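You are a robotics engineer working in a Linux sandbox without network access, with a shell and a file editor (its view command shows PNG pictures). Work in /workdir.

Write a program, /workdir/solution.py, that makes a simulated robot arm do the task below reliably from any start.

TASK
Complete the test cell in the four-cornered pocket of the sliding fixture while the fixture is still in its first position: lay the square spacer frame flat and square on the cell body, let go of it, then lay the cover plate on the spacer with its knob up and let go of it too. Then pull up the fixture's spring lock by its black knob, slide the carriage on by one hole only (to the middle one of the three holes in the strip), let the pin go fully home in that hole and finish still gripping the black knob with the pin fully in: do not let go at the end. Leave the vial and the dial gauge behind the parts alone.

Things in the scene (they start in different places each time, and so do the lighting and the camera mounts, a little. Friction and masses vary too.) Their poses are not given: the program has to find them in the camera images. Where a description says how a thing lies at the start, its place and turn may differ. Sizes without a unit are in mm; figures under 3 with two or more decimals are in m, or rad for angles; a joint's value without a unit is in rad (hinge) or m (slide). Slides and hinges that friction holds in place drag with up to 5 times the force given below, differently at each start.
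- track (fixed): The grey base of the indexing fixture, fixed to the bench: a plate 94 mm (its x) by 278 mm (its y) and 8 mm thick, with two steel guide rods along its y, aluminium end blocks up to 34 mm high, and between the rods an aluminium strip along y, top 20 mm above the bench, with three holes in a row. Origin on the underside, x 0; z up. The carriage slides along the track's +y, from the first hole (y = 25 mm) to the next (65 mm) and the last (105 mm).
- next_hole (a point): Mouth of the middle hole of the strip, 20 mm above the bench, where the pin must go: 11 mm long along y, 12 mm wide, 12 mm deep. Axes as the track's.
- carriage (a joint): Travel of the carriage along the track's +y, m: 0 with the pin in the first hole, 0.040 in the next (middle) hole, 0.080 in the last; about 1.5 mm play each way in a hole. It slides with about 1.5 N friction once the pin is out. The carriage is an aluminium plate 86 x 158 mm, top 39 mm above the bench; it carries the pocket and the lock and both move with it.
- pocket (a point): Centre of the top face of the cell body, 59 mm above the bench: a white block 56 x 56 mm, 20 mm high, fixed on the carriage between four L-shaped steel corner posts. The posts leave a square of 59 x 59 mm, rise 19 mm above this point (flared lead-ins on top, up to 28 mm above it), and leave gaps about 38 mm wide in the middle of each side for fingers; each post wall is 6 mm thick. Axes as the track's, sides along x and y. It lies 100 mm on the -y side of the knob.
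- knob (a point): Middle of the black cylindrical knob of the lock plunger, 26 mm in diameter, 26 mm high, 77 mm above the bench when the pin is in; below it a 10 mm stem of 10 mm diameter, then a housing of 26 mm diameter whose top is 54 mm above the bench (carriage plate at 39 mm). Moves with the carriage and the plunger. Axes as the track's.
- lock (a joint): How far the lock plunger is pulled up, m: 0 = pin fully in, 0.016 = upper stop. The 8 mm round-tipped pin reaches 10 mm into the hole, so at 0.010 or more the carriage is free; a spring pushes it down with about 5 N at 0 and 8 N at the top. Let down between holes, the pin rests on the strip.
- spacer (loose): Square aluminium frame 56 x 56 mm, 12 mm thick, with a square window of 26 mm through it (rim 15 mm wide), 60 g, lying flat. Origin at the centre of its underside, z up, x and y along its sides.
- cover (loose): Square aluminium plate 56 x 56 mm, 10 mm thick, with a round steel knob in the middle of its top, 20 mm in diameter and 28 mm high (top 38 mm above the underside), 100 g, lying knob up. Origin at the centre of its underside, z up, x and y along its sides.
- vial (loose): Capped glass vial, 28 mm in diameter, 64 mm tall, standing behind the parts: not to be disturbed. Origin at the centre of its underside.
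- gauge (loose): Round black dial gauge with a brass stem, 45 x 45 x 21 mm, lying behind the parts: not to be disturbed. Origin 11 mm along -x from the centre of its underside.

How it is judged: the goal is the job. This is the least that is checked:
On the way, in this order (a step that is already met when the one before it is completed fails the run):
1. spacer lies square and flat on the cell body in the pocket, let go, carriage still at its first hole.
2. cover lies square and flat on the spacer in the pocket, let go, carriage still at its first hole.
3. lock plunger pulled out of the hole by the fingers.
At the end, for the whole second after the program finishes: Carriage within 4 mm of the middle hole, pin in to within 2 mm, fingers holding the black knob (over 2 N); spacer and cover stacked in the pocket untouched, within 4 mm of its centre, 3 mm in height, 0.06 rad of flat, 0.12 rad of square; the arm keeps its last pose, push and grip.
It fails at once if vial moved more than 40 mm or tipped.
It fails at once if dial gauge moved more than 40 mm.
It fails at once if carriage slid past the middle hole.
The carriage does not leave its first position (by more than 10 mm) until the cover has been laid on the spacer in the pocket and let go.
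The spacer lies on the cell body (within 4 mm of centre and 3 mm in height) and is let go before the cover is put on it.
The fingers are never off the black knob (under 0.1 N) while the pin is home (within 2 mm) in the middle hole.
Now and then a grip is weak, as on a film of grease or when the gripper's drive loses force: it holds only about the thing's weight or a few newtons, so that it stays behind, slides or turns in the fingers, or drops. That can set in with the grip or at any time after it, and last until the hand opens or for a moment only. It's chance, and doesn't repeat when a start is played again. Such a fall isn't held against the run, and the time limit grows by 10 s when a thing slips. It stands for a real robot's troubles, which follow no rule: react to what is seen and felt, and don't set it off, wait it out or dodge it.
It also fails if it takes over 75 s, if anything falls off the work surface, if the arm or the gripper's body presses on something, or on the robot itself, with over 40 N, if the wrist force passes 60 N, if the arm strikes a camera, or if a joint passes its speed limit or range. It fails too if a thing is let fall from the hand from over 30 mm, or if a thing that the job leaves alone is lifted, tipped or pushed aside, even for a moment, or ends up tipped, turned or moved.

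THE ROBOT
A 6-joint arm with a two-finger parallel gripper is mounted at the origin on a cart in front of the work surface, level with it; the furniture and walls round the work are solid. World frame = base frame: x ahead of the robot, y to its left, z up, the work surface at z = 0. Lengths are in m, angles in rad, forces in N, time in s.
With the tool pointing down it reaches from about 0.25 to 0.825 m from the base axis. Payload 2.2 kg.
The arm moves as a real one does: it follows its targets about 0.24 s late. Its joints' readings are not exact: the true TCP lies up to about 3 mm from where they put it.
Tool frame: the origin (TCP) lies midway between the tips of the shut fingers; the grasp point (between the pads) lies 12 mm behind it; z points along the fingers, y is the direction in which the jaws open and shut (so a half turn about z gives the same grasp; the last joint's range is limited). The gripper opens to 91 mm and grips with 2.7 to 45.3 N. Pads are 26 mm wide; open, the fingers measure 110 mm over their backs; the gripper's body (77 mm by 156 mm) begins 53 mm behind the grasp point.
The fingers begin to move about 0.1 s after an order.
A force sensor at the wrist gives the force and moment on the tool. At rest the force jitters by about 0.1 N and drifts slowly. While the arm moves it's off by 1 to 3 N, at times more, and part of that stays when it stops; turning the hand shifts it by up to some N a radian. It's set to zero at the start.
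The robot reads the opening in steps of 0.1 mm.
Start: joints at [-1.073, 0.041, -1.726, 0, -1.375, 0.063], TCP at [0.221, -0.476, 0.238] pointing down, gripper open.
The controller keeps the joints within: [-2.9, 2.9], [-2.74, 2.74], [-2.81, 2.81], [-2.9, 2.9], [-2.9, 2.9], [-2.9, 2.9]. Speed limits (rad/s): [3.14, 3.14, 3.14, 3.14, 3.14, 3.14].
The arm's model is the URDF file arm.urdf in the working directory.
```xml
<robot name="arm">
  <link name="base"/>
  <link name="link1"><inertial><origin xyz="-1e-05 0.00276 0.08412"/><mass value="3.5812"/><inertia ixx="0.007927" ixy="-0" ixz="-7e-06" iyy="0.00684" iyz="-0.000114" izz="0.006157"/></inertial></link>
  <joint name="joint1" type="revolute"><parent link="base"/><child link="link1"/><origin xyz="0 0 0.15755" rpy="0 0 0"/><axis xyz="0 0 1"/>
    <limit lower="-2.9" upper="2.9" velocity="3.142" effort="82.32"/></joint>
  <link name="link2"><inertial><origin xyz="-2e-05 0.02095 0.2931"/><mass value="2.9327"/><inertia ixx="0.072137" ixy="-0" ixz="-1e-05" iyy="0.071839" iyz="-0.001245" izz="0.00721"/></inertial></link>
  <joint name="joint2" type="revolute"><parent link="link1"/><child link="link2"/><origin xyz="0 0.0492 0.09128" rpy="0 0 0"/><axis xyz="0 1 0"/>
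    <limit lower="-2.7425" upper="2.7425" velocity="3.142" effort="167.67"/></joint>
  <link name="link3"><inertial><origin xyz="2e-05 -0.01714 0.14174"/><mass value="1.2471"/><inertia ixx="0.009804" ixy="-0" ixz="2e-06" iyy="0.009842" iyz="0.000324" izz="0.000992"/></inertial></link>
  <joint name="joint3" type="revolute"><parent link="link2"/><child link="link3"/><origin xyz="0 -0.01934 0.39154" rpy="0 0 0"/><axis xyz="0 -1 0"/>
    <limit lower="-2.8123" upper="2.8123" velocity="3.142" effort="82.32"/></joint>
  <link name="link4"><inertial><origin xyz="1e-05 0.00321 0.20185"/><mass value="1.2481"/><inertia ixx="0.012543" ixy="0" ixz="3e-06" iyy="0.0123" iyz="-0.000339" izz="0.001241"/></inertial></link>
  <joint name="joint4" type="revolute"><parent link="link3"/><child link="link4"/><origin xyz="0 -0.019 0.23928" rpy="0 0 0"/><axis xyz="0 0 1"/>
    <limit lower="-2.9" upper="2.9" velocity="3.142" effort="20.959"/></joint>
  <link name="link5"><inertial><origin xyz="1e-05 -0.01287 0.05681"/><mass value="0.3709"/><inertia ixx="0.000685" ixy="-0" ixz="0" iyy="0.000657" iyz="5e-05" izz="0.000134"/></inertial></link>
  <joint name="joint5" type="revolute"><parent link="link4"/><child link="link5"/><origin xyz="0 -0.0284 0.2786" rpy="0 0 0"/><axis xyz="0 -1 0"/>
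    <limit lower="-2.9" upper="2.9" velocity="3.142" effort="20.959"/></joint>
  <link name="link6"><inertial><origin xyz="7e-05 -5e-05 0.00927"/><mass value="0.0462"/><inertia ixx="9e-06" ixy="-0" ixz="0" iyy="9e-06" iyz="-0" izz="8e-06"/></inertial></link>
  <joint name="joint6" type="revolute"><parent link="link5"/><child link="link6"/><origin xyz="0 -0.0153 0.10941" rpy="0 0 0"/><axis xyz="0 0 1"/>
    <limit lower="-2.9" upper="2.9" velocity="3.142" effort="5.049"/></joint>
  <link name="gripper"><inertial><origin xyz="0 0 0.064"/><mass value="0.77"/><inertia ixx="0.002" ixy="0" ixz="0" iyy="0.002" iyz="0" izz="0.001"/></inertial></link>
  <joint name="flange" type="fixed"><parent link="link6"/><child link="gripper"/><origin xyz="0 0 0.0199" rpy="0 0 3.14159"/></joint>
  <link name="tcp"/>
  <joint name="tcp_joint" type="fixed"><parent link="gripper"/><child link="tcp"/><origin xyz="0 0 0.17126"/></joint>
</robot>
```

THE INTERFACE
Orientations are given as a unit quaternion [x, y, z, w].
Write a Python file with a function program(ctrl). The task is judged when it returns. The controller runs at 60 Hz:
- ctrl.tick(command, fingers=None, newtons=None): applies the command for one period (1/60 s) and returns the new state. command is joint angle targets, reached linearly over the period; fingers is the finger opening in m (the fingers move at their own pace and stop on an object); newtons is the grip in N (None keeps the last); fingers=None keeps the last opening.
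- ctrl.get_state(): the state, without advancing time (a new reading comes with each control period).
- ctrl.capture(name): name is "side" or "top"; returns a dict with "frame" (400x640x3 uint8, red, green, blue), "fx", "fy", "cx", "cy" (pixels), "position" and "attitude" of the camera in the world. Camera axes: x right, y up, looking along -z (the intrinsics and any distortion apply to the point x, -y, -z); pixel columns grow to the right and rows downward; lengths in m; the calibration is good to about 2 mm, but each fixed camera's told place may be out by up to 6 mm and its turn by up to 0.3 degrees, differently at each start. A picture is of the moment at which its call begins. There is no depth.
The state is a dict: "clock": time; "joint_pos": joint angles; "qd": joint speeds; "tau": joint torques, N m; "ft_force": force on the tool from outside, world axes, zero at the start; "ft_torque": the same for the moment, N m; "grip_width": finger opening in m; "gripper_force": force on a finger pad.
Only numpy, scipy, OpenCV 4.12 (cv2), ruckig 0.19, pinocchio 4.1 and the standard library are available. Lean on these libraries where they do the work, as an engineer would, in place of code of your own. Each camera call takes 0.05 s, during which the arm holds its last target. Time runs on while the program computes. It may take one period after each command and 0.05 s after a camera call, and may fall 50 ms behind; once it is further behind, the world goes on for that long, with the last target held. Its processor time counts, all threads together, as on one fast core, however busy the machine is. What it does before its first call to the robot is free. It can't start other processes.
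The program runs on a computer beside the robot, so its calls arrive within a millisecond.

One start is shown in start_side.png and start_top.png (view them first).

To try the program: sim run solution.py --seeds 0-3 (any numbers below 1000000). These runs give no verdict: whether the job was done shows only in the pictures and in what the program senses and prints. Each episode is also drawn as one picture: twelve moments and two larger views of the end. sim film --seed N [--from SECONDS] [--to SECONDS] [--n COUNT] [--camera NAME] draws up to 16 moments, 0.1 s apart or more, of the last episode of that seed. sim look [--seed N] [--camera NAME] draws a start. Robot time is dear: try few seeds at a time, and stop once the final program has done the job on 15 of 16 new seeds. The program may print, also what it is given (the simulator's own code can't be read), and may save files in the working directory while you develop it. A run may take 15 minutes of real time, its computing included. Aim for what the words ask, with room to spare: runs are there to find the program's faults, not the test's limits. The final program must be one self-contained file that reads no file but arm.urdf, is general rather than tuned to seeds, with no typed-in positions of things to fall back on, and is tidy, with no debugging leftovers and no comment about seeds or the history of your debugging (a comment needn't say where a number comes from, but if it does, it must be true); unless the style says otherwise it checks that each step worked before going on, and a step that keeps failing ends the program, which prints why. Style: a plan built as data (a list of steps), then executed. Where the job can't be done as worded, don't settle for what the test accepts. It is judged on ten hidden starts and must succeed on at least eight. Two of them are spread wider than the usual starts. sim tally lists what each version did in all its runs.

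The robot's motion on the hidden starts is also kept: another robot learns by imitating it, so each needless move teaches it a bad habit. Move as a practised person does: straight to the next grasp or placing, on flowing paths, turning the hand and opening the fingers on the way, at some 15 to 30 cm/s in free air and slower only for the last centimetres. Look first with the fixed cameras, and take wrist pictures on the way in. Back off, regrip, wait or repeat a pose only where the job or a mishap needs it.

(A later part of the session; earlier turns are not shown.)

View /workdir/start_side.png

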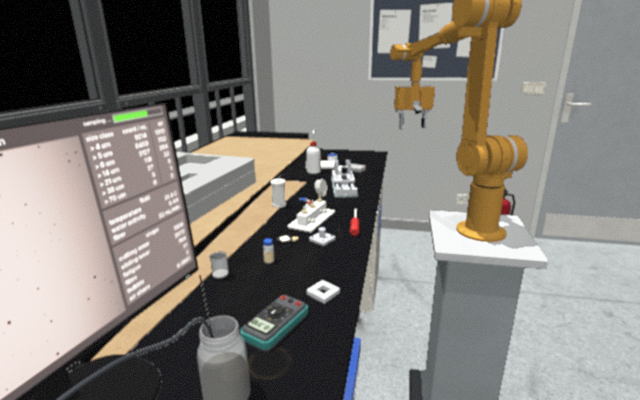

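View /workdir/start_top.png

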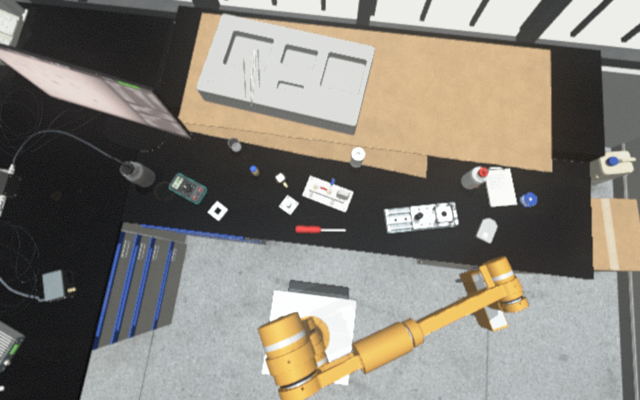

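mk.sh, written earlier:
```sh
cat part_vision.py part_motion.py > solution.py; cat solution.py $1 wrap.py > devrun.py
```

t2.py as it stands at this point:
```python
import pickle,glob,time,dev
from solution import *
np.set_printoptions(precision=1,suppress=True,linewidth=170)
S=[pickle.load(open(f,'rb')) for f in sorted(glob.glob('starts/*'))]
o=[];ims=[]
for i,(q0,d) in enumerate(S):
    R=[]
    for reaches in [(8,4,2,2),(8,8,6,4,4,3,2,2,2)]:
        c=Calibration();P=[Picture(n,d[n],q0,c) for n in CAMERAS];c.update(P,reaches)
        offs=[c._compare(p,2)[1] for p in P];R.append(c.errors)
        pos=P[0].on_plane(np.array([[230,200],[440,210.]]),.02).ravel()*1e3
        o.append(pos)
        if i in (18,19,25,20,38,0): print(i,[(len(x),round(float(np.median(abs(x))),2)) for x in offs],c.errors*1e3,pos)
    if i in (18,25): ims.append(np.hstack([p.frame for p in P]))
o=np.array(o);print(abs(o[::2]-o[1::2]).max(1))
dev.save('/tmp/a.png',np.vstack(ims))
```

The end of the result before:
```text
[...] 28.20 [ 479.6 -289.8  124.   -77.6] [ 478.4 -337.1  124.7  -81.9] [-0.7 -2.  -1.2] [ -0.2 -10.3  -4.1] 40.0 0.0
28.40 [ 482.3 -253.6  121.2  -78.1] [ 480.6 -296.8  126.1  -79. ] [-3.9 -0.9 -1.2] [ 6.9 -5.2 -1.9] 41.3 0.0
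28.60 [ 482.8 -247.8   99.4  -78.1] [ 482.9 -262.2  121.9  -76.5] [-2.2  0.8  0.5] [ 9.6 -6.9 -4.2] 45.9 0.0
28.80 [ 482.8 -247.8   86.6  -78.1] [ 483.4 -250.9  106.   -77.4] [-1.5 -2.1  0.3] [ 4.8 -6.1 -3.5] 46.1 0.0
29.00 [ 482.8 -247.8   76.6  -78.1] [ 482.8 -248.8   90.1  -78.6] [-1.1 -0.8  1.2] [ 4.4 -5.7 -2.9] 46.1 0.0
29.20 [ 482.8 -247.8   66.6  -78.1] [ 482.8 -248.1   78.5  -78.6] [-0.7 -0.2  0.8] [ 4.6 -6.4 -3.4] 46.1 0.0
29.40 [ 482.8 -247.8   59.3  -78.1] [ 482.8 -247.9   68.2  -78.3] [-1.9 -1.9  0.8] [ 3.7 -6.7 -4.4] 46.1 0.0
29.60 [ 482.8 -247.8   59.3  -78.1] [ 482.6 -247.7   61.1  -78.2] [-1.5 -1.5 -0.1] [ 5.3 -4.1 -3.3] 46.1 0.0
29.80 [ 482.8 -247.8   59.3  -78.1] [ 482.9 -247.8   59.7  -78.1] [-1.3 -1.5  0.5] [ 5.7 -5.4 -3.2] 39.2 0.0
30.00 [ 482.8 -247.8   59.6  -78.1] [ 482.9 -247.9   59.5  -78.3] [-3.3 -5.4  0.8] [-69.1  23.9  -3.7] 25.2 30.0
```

```bash
cd /workdir; sh mk.sh; grep -n -i "dbg\|seed" solution.py; sim run solution.py --seeds 2000-2007 | grep -v "printed:"
```

```text
seed 2000: ran (27.45 s, 0.07 s of it while the program computed)
  peaks (forces smoothed over 0.04 s; joint_speed as a share of its limit): {'wrist_N': 18.94, 'joint_speed': 0.29}
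    The spacer was set down with the hand +0.1 mm from its expected height.
    The cover was set down with the hand -0.2 mm from its expected height.
    The carriage has moved 40.2 mm; the hand is +0.0 mm from the knob's first height and grips with 30 N.
    Done: the cell is stacked and the pin is home in the middle hole.
seed 2001: ran (27.82 s, 0.07 s of it while the program computed)
  peaks (forces smoothed over 0.04 s; joint_speed as a share of its limit): {'wrist_N': 14.4, 'joint_speed': 0.28}
    The spacer was set down with the hand +0.1 mm from its expected height.
    The cover was set down with the hand +0.0 mm from its expected height.
    The carriage has moved 40.0 mm; the hand is +0.1 mm from the knob's first height and grips with 30 N.
    Done: the cell is stacked and the pin is home in the middle hole.
seed 2002: ran (27.31 s, 0.09 s of it while the program computed)
  peaks (forces smoothed over 0.04 s; joint_speed as a share of its limit): {'wrist_N': 16.66, 'joint_speed': 0.57}
    The spacer was set down with the hand -0.0 mm from its expected height.
    The cover was set down with the hand -0.0 mm from its expected height.
    The carriage has moved 40.3 mm; the hand is +0.1 mm from the knob's first height and grips with 30 N.
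    Done: the cell is stacked and the pin is home in the middle hole.
seed 2003: ran (27.97 s, 0.07 s of it while the program computed)
  peaks (forces smoothed over 0.04 s; joint_speed as a share of its limit): {'wrist_N': 15.68, 'joint_speed': 0.28}
    The spacer was set down with the hand +0.1 mm from its expected height.
    The cover was set down with the hand -0.0 mm from its expected height.
    The carriage has moved 39.9 mm; the hand is +0.1 mm from the knob's first height and grips with 30 N.
    Done: the cell is stacked and the pin is home in the middle hole.
seed 2004: ran (27.24 s, 0.09 s of it while the program computed)
  peaks (forces smoothed over 0.04 s; joint_speed as a share of its limit): {'wrist_N': 14.04, 'joint_speed': 0.3}
    The spacer was set down with the hand -0.0 mm from its expected height.
    The cover was set down with the hand -2.5 mm from its expected height.
    The carriage has moved 40.2 mm; the hand is +0.1 mm from the knob's first height and grips with 30 N.
    Done: the cell is stacked and the pin is home in the middle hole.
seed 2005: ran (27.12 s, 0.07 s of it while the program computed)
  peaks (forces smoothed over 0.04 s; joint_speed as a share of its limit): {'wrist_N': 14.92, 'joint_speed': 0.28}
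    The spacer was set down with the hand -0.0 mm from its expected height.
    The cover was set down with the hand -0.0 mm from its expected height.
    The carriage has moved 40.1 mm; the hand is +0.0 mm from the knob's first height and grips with 30 N.
    Done: the cell is stacked and the pin is home in the middle hole.
seed 2006: ran (26.89 s, 0.07 s of it while the program computed)
  peaks (forces smoothed over 0.04 s; joint_speed as a share of its limit): {'wrist_N': 14.23, 'joint_speed': 0.3}
    The spacer was set down with the hand +0.0 mm from its expected height.
    The cover was set down with the hand -0.0 mm from its expected height.
    The carriage has moved 40.3 mm; the hand is +0.1 mm from the knob's first height and grips with 30 N.
    Done: the cell is stacked and the pin is home in the middle hole.
seed 2007: ran (28.97 s, 0.07 s of it while the program computed)
  peaks (forces smoothed over 0.04 s; joint_speed as a share of its limit): {'wrist_N': 22.52, 'joint_speed': 0.29}
    The spacer was set down with the hand +6.0 mm from its expected height.
    Pressed on, the spacer lies +0.1 mm from its seat.
    The cover was set down with the hand -0.1 mm from its expected height.
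    The carriage has moved 40.2 mm; the hand is +0.0 mm from the knob's first height and grips with 30 N.
    Done: the cell is stacked and the pin is home in the middle hole.
seed 2000 drawn, picture: /workdir/pics/film_86_2000.png
seed 2001 drawn, picture: /workdir/pics/film_86_2001.png
seed 2002 drawn, picture: /workdir/pics/film_86_2002.png
seed 2003 drawn, picture: /workdir/pics/film_86_2003.png
seed 2004 drawn, picture: /workdir/pics/film_86_2004.png
seed 2005 drawn, picture: /workdir/pics/film_86_2005.png
seed 2006 drawn, picture: /workdir/pics/film_86_2006.png
seed 2007 drawn, picture: /workdir/pics/film_86_2007.png
8 run
```

```bash
cd /workdir; sim run solution.py --seeds 2008-2015 | grep -v "printed:"; sim tally | tail -3
```

View /workdir/pics/film_86_2007.png

```text
seed 2008: ran (27.64 s, 0.06 s of it while the program computed)
  peaks (forces smoothed over 0.04 s; joint_speed as a share of its limit): {'wrist_N': 14.9, 'joint_speed': 0.25}
    The spacer was set down with the hand -4.8 mm from its expected height.
    The cover was set down with the hand +2.6 mm from its expected height.
    The carriage has moved 40.4 mm; the hand is +0.1 mm from the knob's first height and grips with 30 N.
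    Done: the cell is stacked and the pin is home in the middle hole.
seed 2009: ran (27.47 s)
  peaks (forces smoothed over 0.04 s; joint_speed as a share of its limit): {'wrist_N': 22.52, 'joint_speed': 0.31}
    The spacer was set down with the hand +0.0 mm from its expected height.
    The cover was set down with the hand -5.1 mm from its expected height.
    The carriage has moved 40.2 mm; the hand is +0.0 mm from the knob's first height and grips with 30 N.
    Done: the cell is stacked and the pin is home in the middle hole.
seed 2010: ran (29.48 s, 0.17 s of it while the program computed)
  peaks (forces smoothed over 0.04 s; joint_speed as a share of its limit): {'wrist_N': 13.67, 'joint_speed': 0.27}
    The spacer was set down with the hand +0.0 mm from its expected height.
    The cover was set down with the hand -0.0 mm from its expected height.
    The carriage has moved 40.1 mm; the hand is +0.2 mm from the knob's first height and grips with 30 N.
    Done: the cell is stacked and the pin is home in the middle hole.
seed 2011: ran (27.65 s, 0.08 s of it while the program computed)
  peaks (forces smoothed over 0.04 s; joint_speed as a share of its limit): {'wrist_N': 15.76, 'joint_speed': 0.27}
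    The spacer was set down with the hand +0.2 mm from its expected height.
    The cover was set down with the hand -0.0 mm from its expected height.
    The carriage has moved 40.2 mm; the hand is +0.1 mm from the knob's first height and grips with 30 N.
    Done: the cell is stacked and the pin is home in the middle hole.
seed 2012: ran (25.94 s, 0.11 s of it while the program computed)
  peaks (forces smoothed over 0.04 s; joint_speed as a share of its limit): {'wrist_N': 19.04, 'joint_speed': 0.24}
    The spacer was set down with the hand -0.0 mm from its expected height.
    The cover was set down with the hand -2.2 mm from its expected height.
    The carriage has moved 40.5 mm; the hand is +0.0 mm from the knob's first height and grips with 30 N.
    Done: the cell is stacked and the pin is home in the middle hole.
seed 2013: ran (26.52 s, 0.09 s of it while the program computed)
  peaks (forces smoothed over 0.04 s; joint_speed as a share of its limit): {'wrist_N': 20.6, 'joint_speed': 0.3}
    The spacer was set down with the hand +0.0 mm from its expected height.
    The cover was set down with the hand -0.0 mm from its expected height.
    The carriage has moved 40.1 mm; the hand is -0.1 mm from the knob's first height and grips with 30 N.
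    Done: the cell is stacked and the pin is home in the middle hole.
seed 2014: ran (27.23 s, 0.12 s of it while the program computed)
  peaks (forces smoothed over 0.04 s; joint_speed as a share of its limit): {'wrist_N': 13.86, 'joint_speed': 0.27}
    The spacer was set down with the hand +0.1 mm from its expected height.
    The cover was set down with the hand -0.0 mm from its expected height.
    The carriage has moved 40.2 mm; the hand is +0.1 mm from the knob's first height and grips with 30 N.
    Done: the cell is stacked and the pin is home in the middle hole.
seed 2015: ran (45.26 s, 0.07 s of it while the program computed)
  peaks (forces smoothed over 0.04 s; joint_speed as a share of its limit): {'wrist_N': 15.64, 'joint_speed': 0.3}
    5.1 s, lay the spacer in the pocket: the spacer slipped out of the fingers
    The spacer was set down with the hand +0.2 mm from its expected height.
    20.2 s, lay the cover on the spacer: the cover slipped out of the fingers
    25.4 s, pick up the cover: the fingers got no firm hold of the cover
    The cover was set down with the hand +0.1 mm from its expected height.
    The carriage has moved 40.0 mm; the hand is +0.1 mm from the knob's first height and grips with 30 N.
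    Done: the cell is stacked and the pin is home in the middle hole.
seed 2008 drawn, picture: /workdir/pics/film_94_2008.png
seed 2009 drawn, picture: /workdir/pics/film_94_2009.png
seed 2010 drawn, picture: /workdir/pics/film_94_2010.png
seed 2011 drawn, picture: /workdir/pics/film_94_2011.png
seed 2012 drawn, picture: /workdir/pics/film_94_2012.png
seed 2013 drawn, picture: /workdir/pics/film_94_2013.png
seed 2014 drawn, picture: /workdir/pics/film_94_2014.png
seed 2015 drawn, picture: /workdir/pics/film_94_2015.png
8 run
version 11, devrun.py: 3 runs, on seeds 10-11,16; peak wrist force 27 N, highest fall 111 mm, largest shift of a thing to be left alone 0 mm
version 12, devrun.py: 2 runs, on seeds 16-17; peak wrist force 26 N, highest fall 0 mm, largest shift of a thing to be left alone 0 mm
version 13, solution.py as it stands: 16 runs, on seeds 2000-2015; peak wrist force 22 N, highest fall 0 mm, largest shift of a thing to be left alone 0 mm
```

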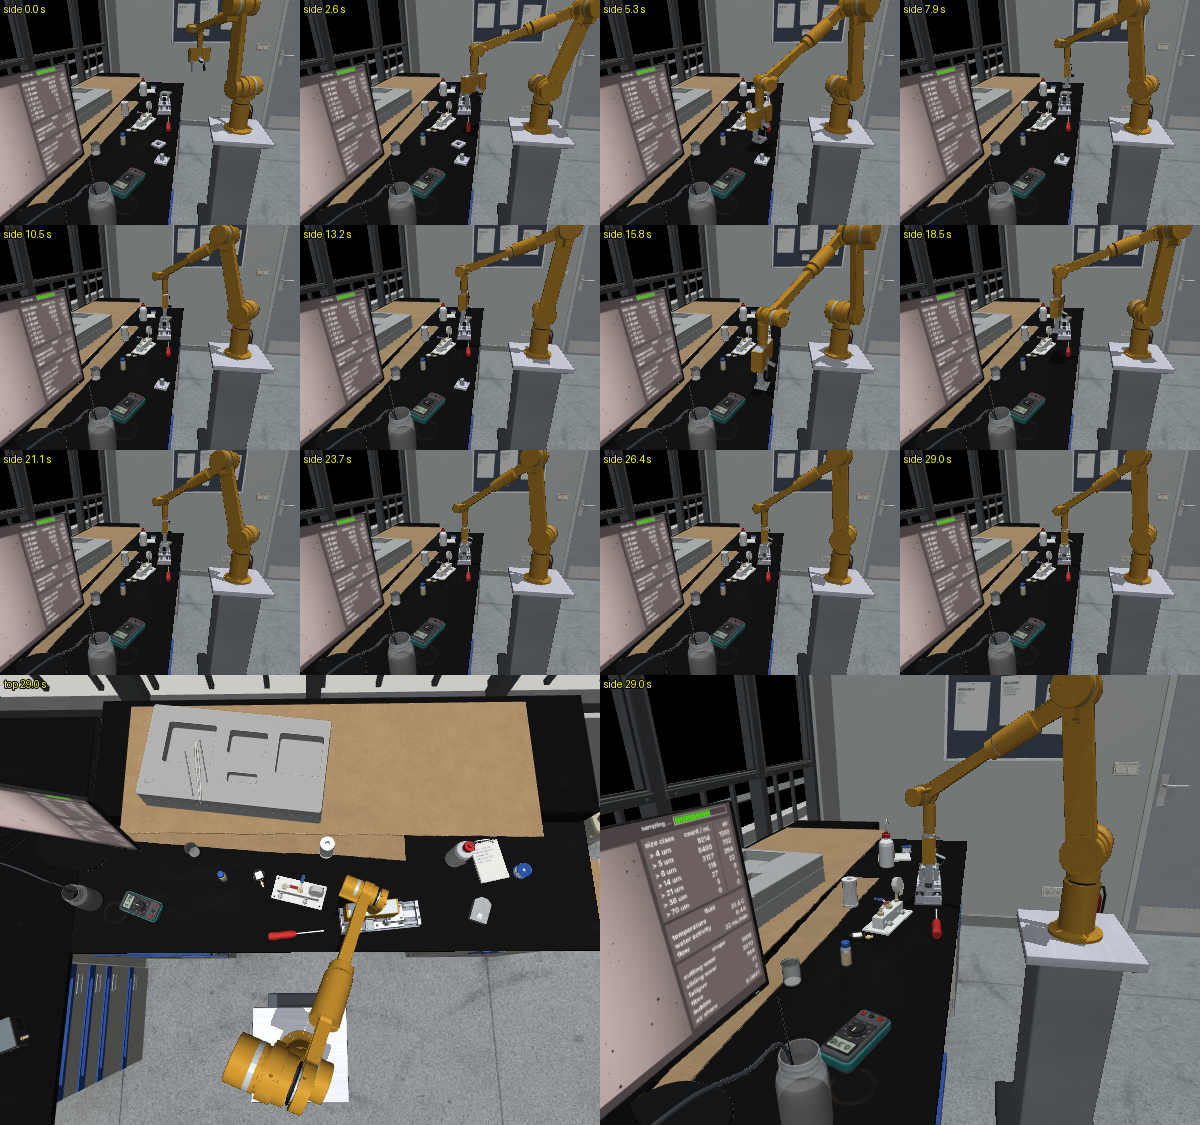

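```bash
cd /workdir; sim film --seed 2015 --from 19.5 --to 31.5 --n 12 --camera side; python3 -c "
import cv2,numpy as np
o=[]
for s in range(2000,2016):
    im=cv2.imread('pics/film_%d_%d.png'%(86 if s<2008 else 94,s))
    a=cv2.resize(im[865:955,325:460],(270,180),interpolation=cv2.INTER_CUBIC);b=cv2.resize(im[830:920,875:965],(180,180),interpolation=cv2.INTER_CUBIC)
    c=np.hstack([a,b]);cv2.putText(c,str(s),(3,175),0,.5,(0,255,255));o.append(c)
cv2.imwrite('/tmp/a.png',cv2.resize(np.vstack([np.hstack(o[i:i+4]) for i in range(0,16,4)]),None,fx=1.1,fy=1.1))"; cp $(ls -t pics/part* | head -1) /tmp/b.png
```

View /tmp/a.png

View /tmp/b.png

```text
picture: /workdir/pics/part_1_2015.png
```

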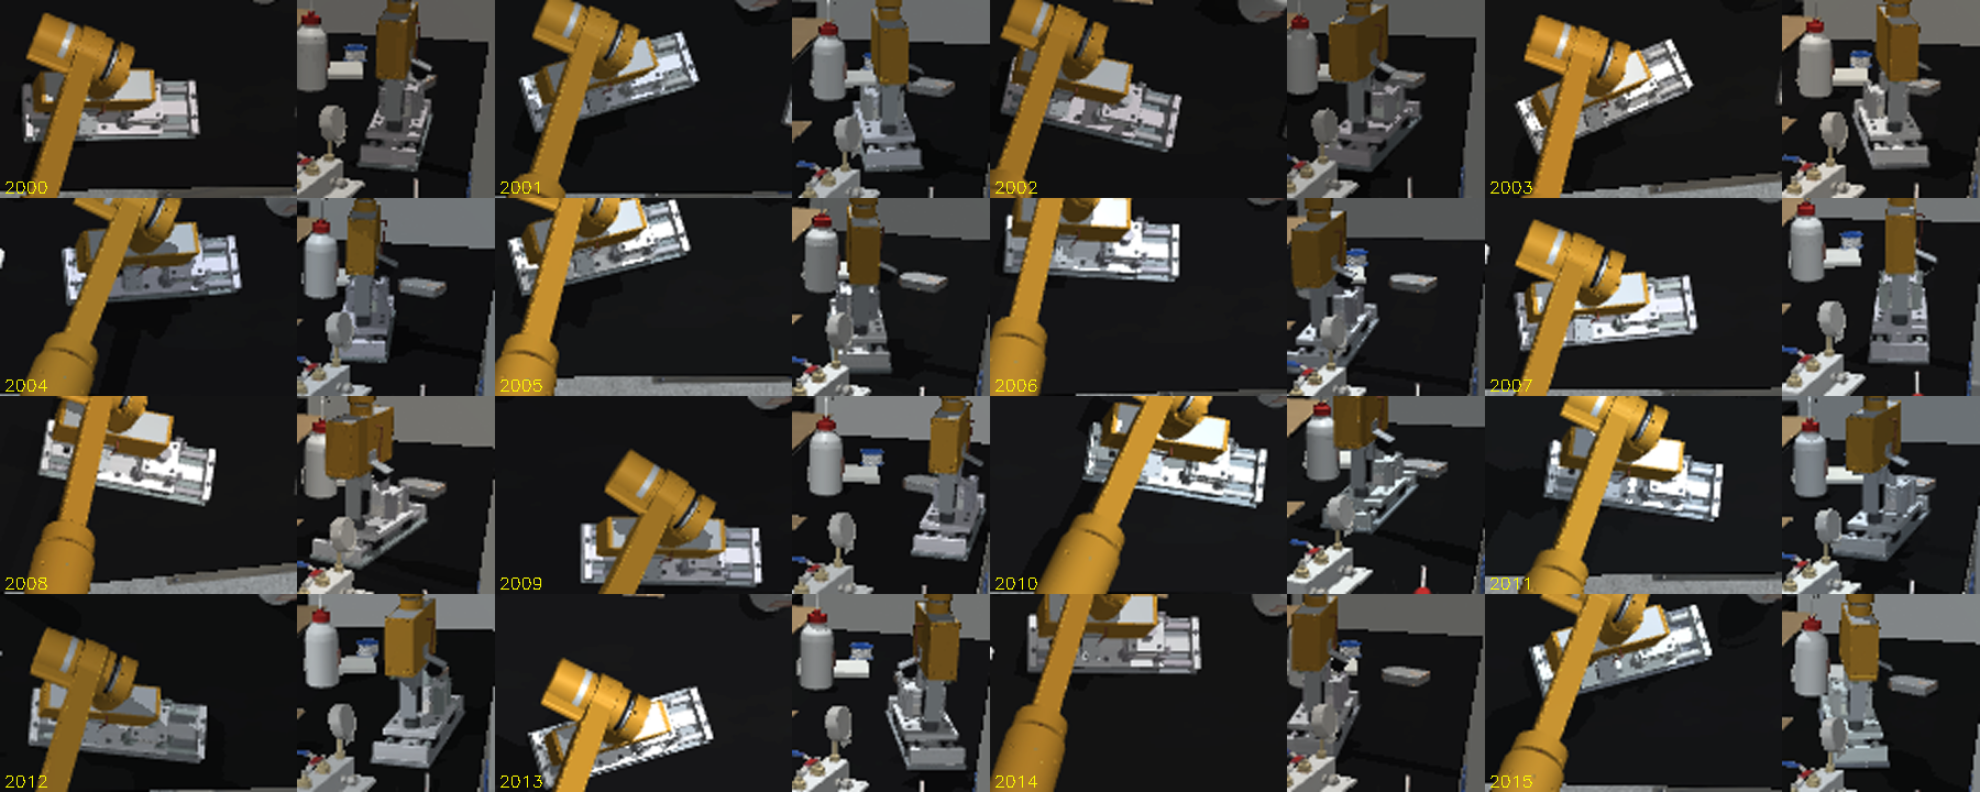

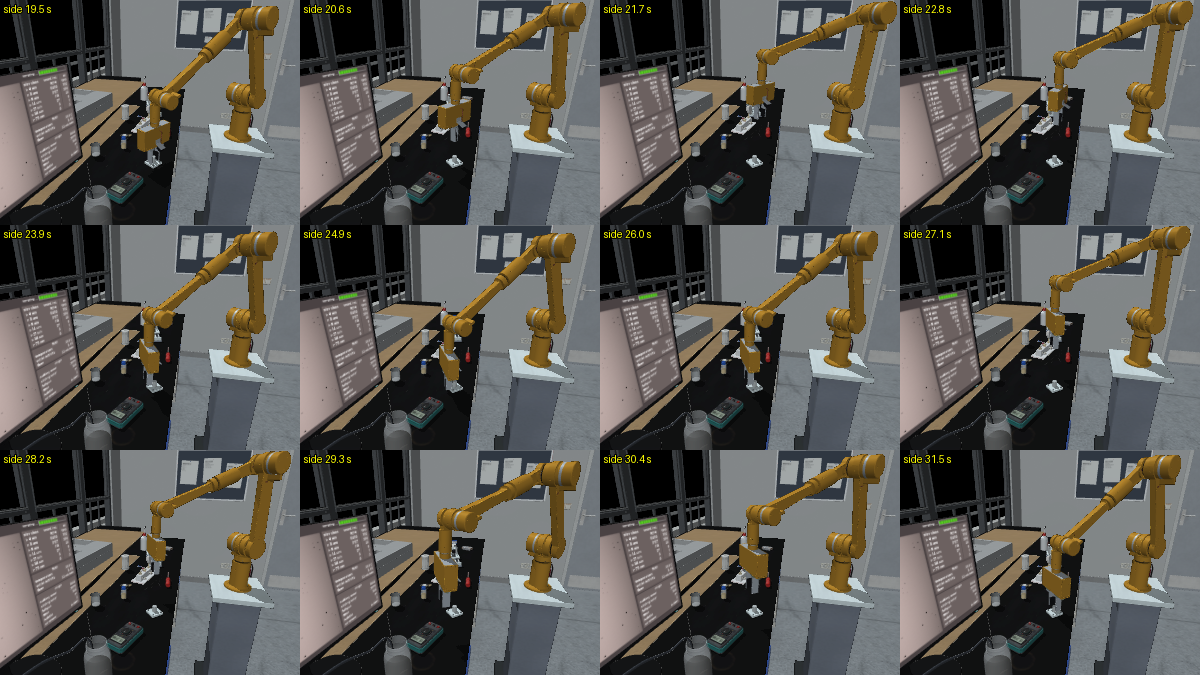

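```bash
cd /workdir; sim film --seed 2015 --from 22.2 --to 29.7 --n 6 --camera top; sleep 1; python3 -c "
import cv2,glob,os
im=cv2.imread(max(glob.glob('pics/part*'),key=os.path.getmtime));print(im.shape);cv2.imwrite('/tmp/b.png',cv2.resize(im,None,fx=1.6,fy=1.6,interpolation=cv2.INTER_CUBIC))"
```

View /tmp/b.png

```text
picture: /workdir/pics/part_2_2015.png
(600, 1200, 3)
```

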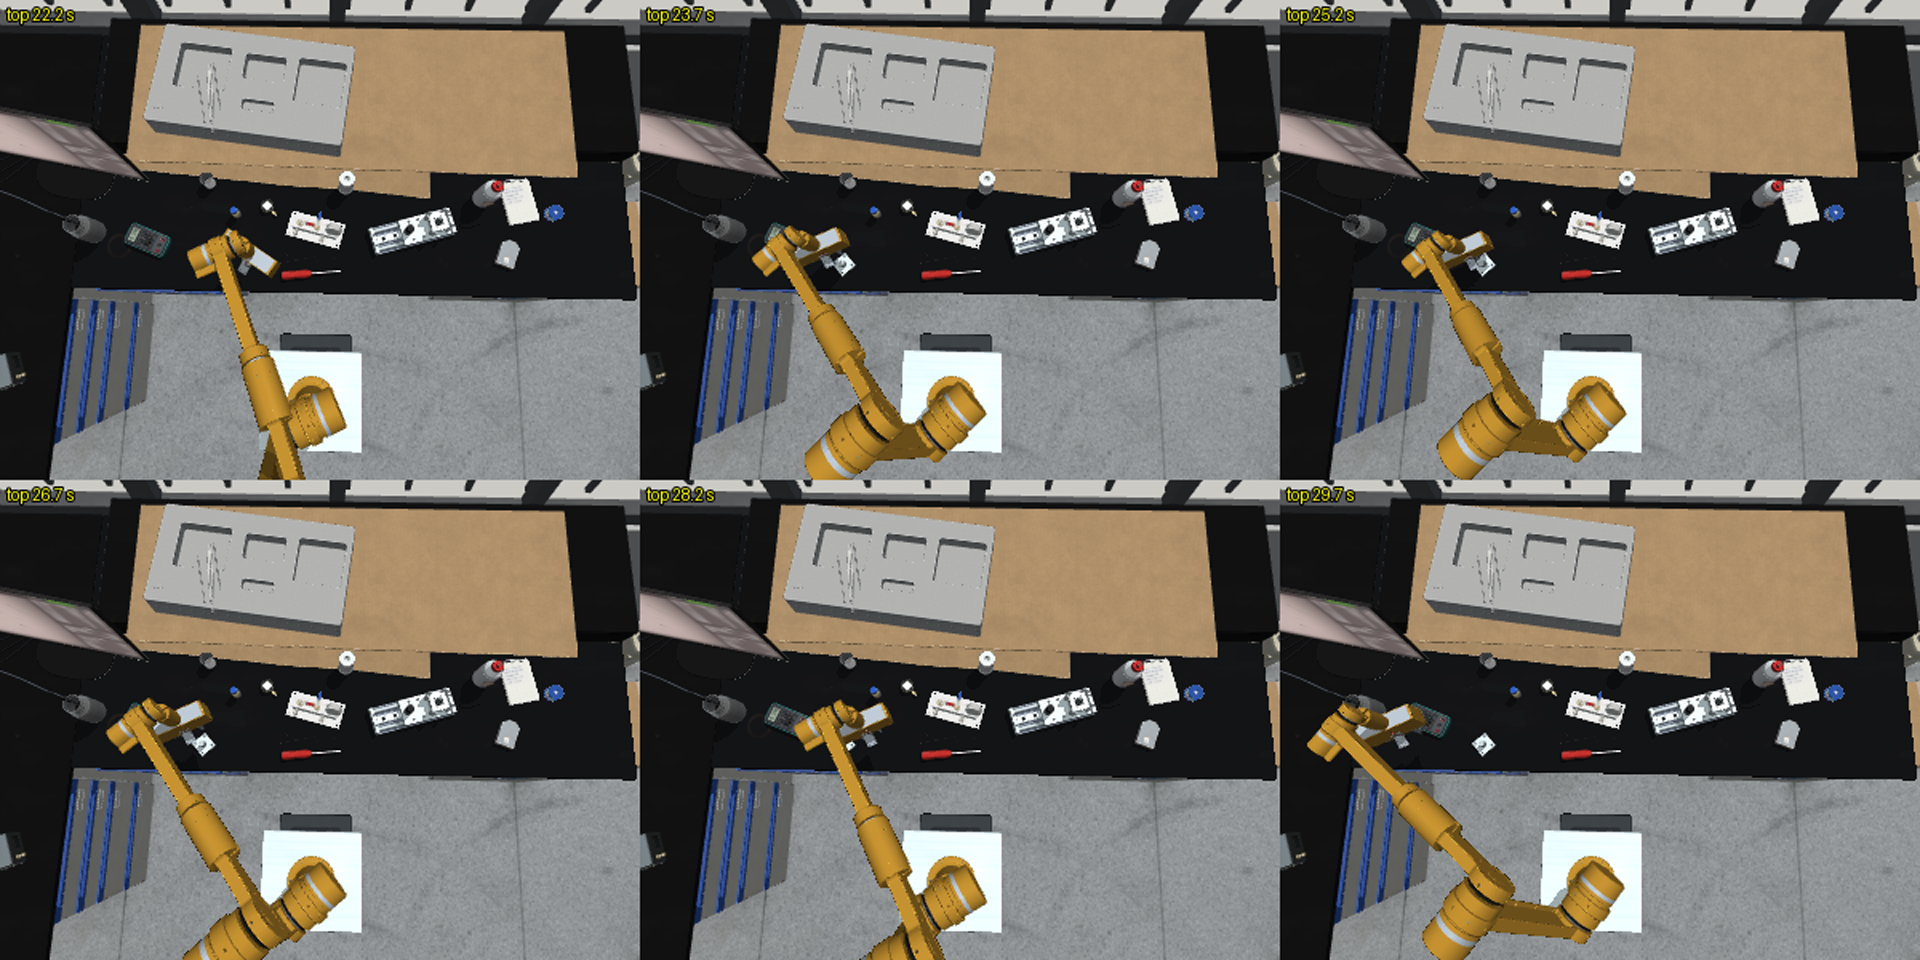

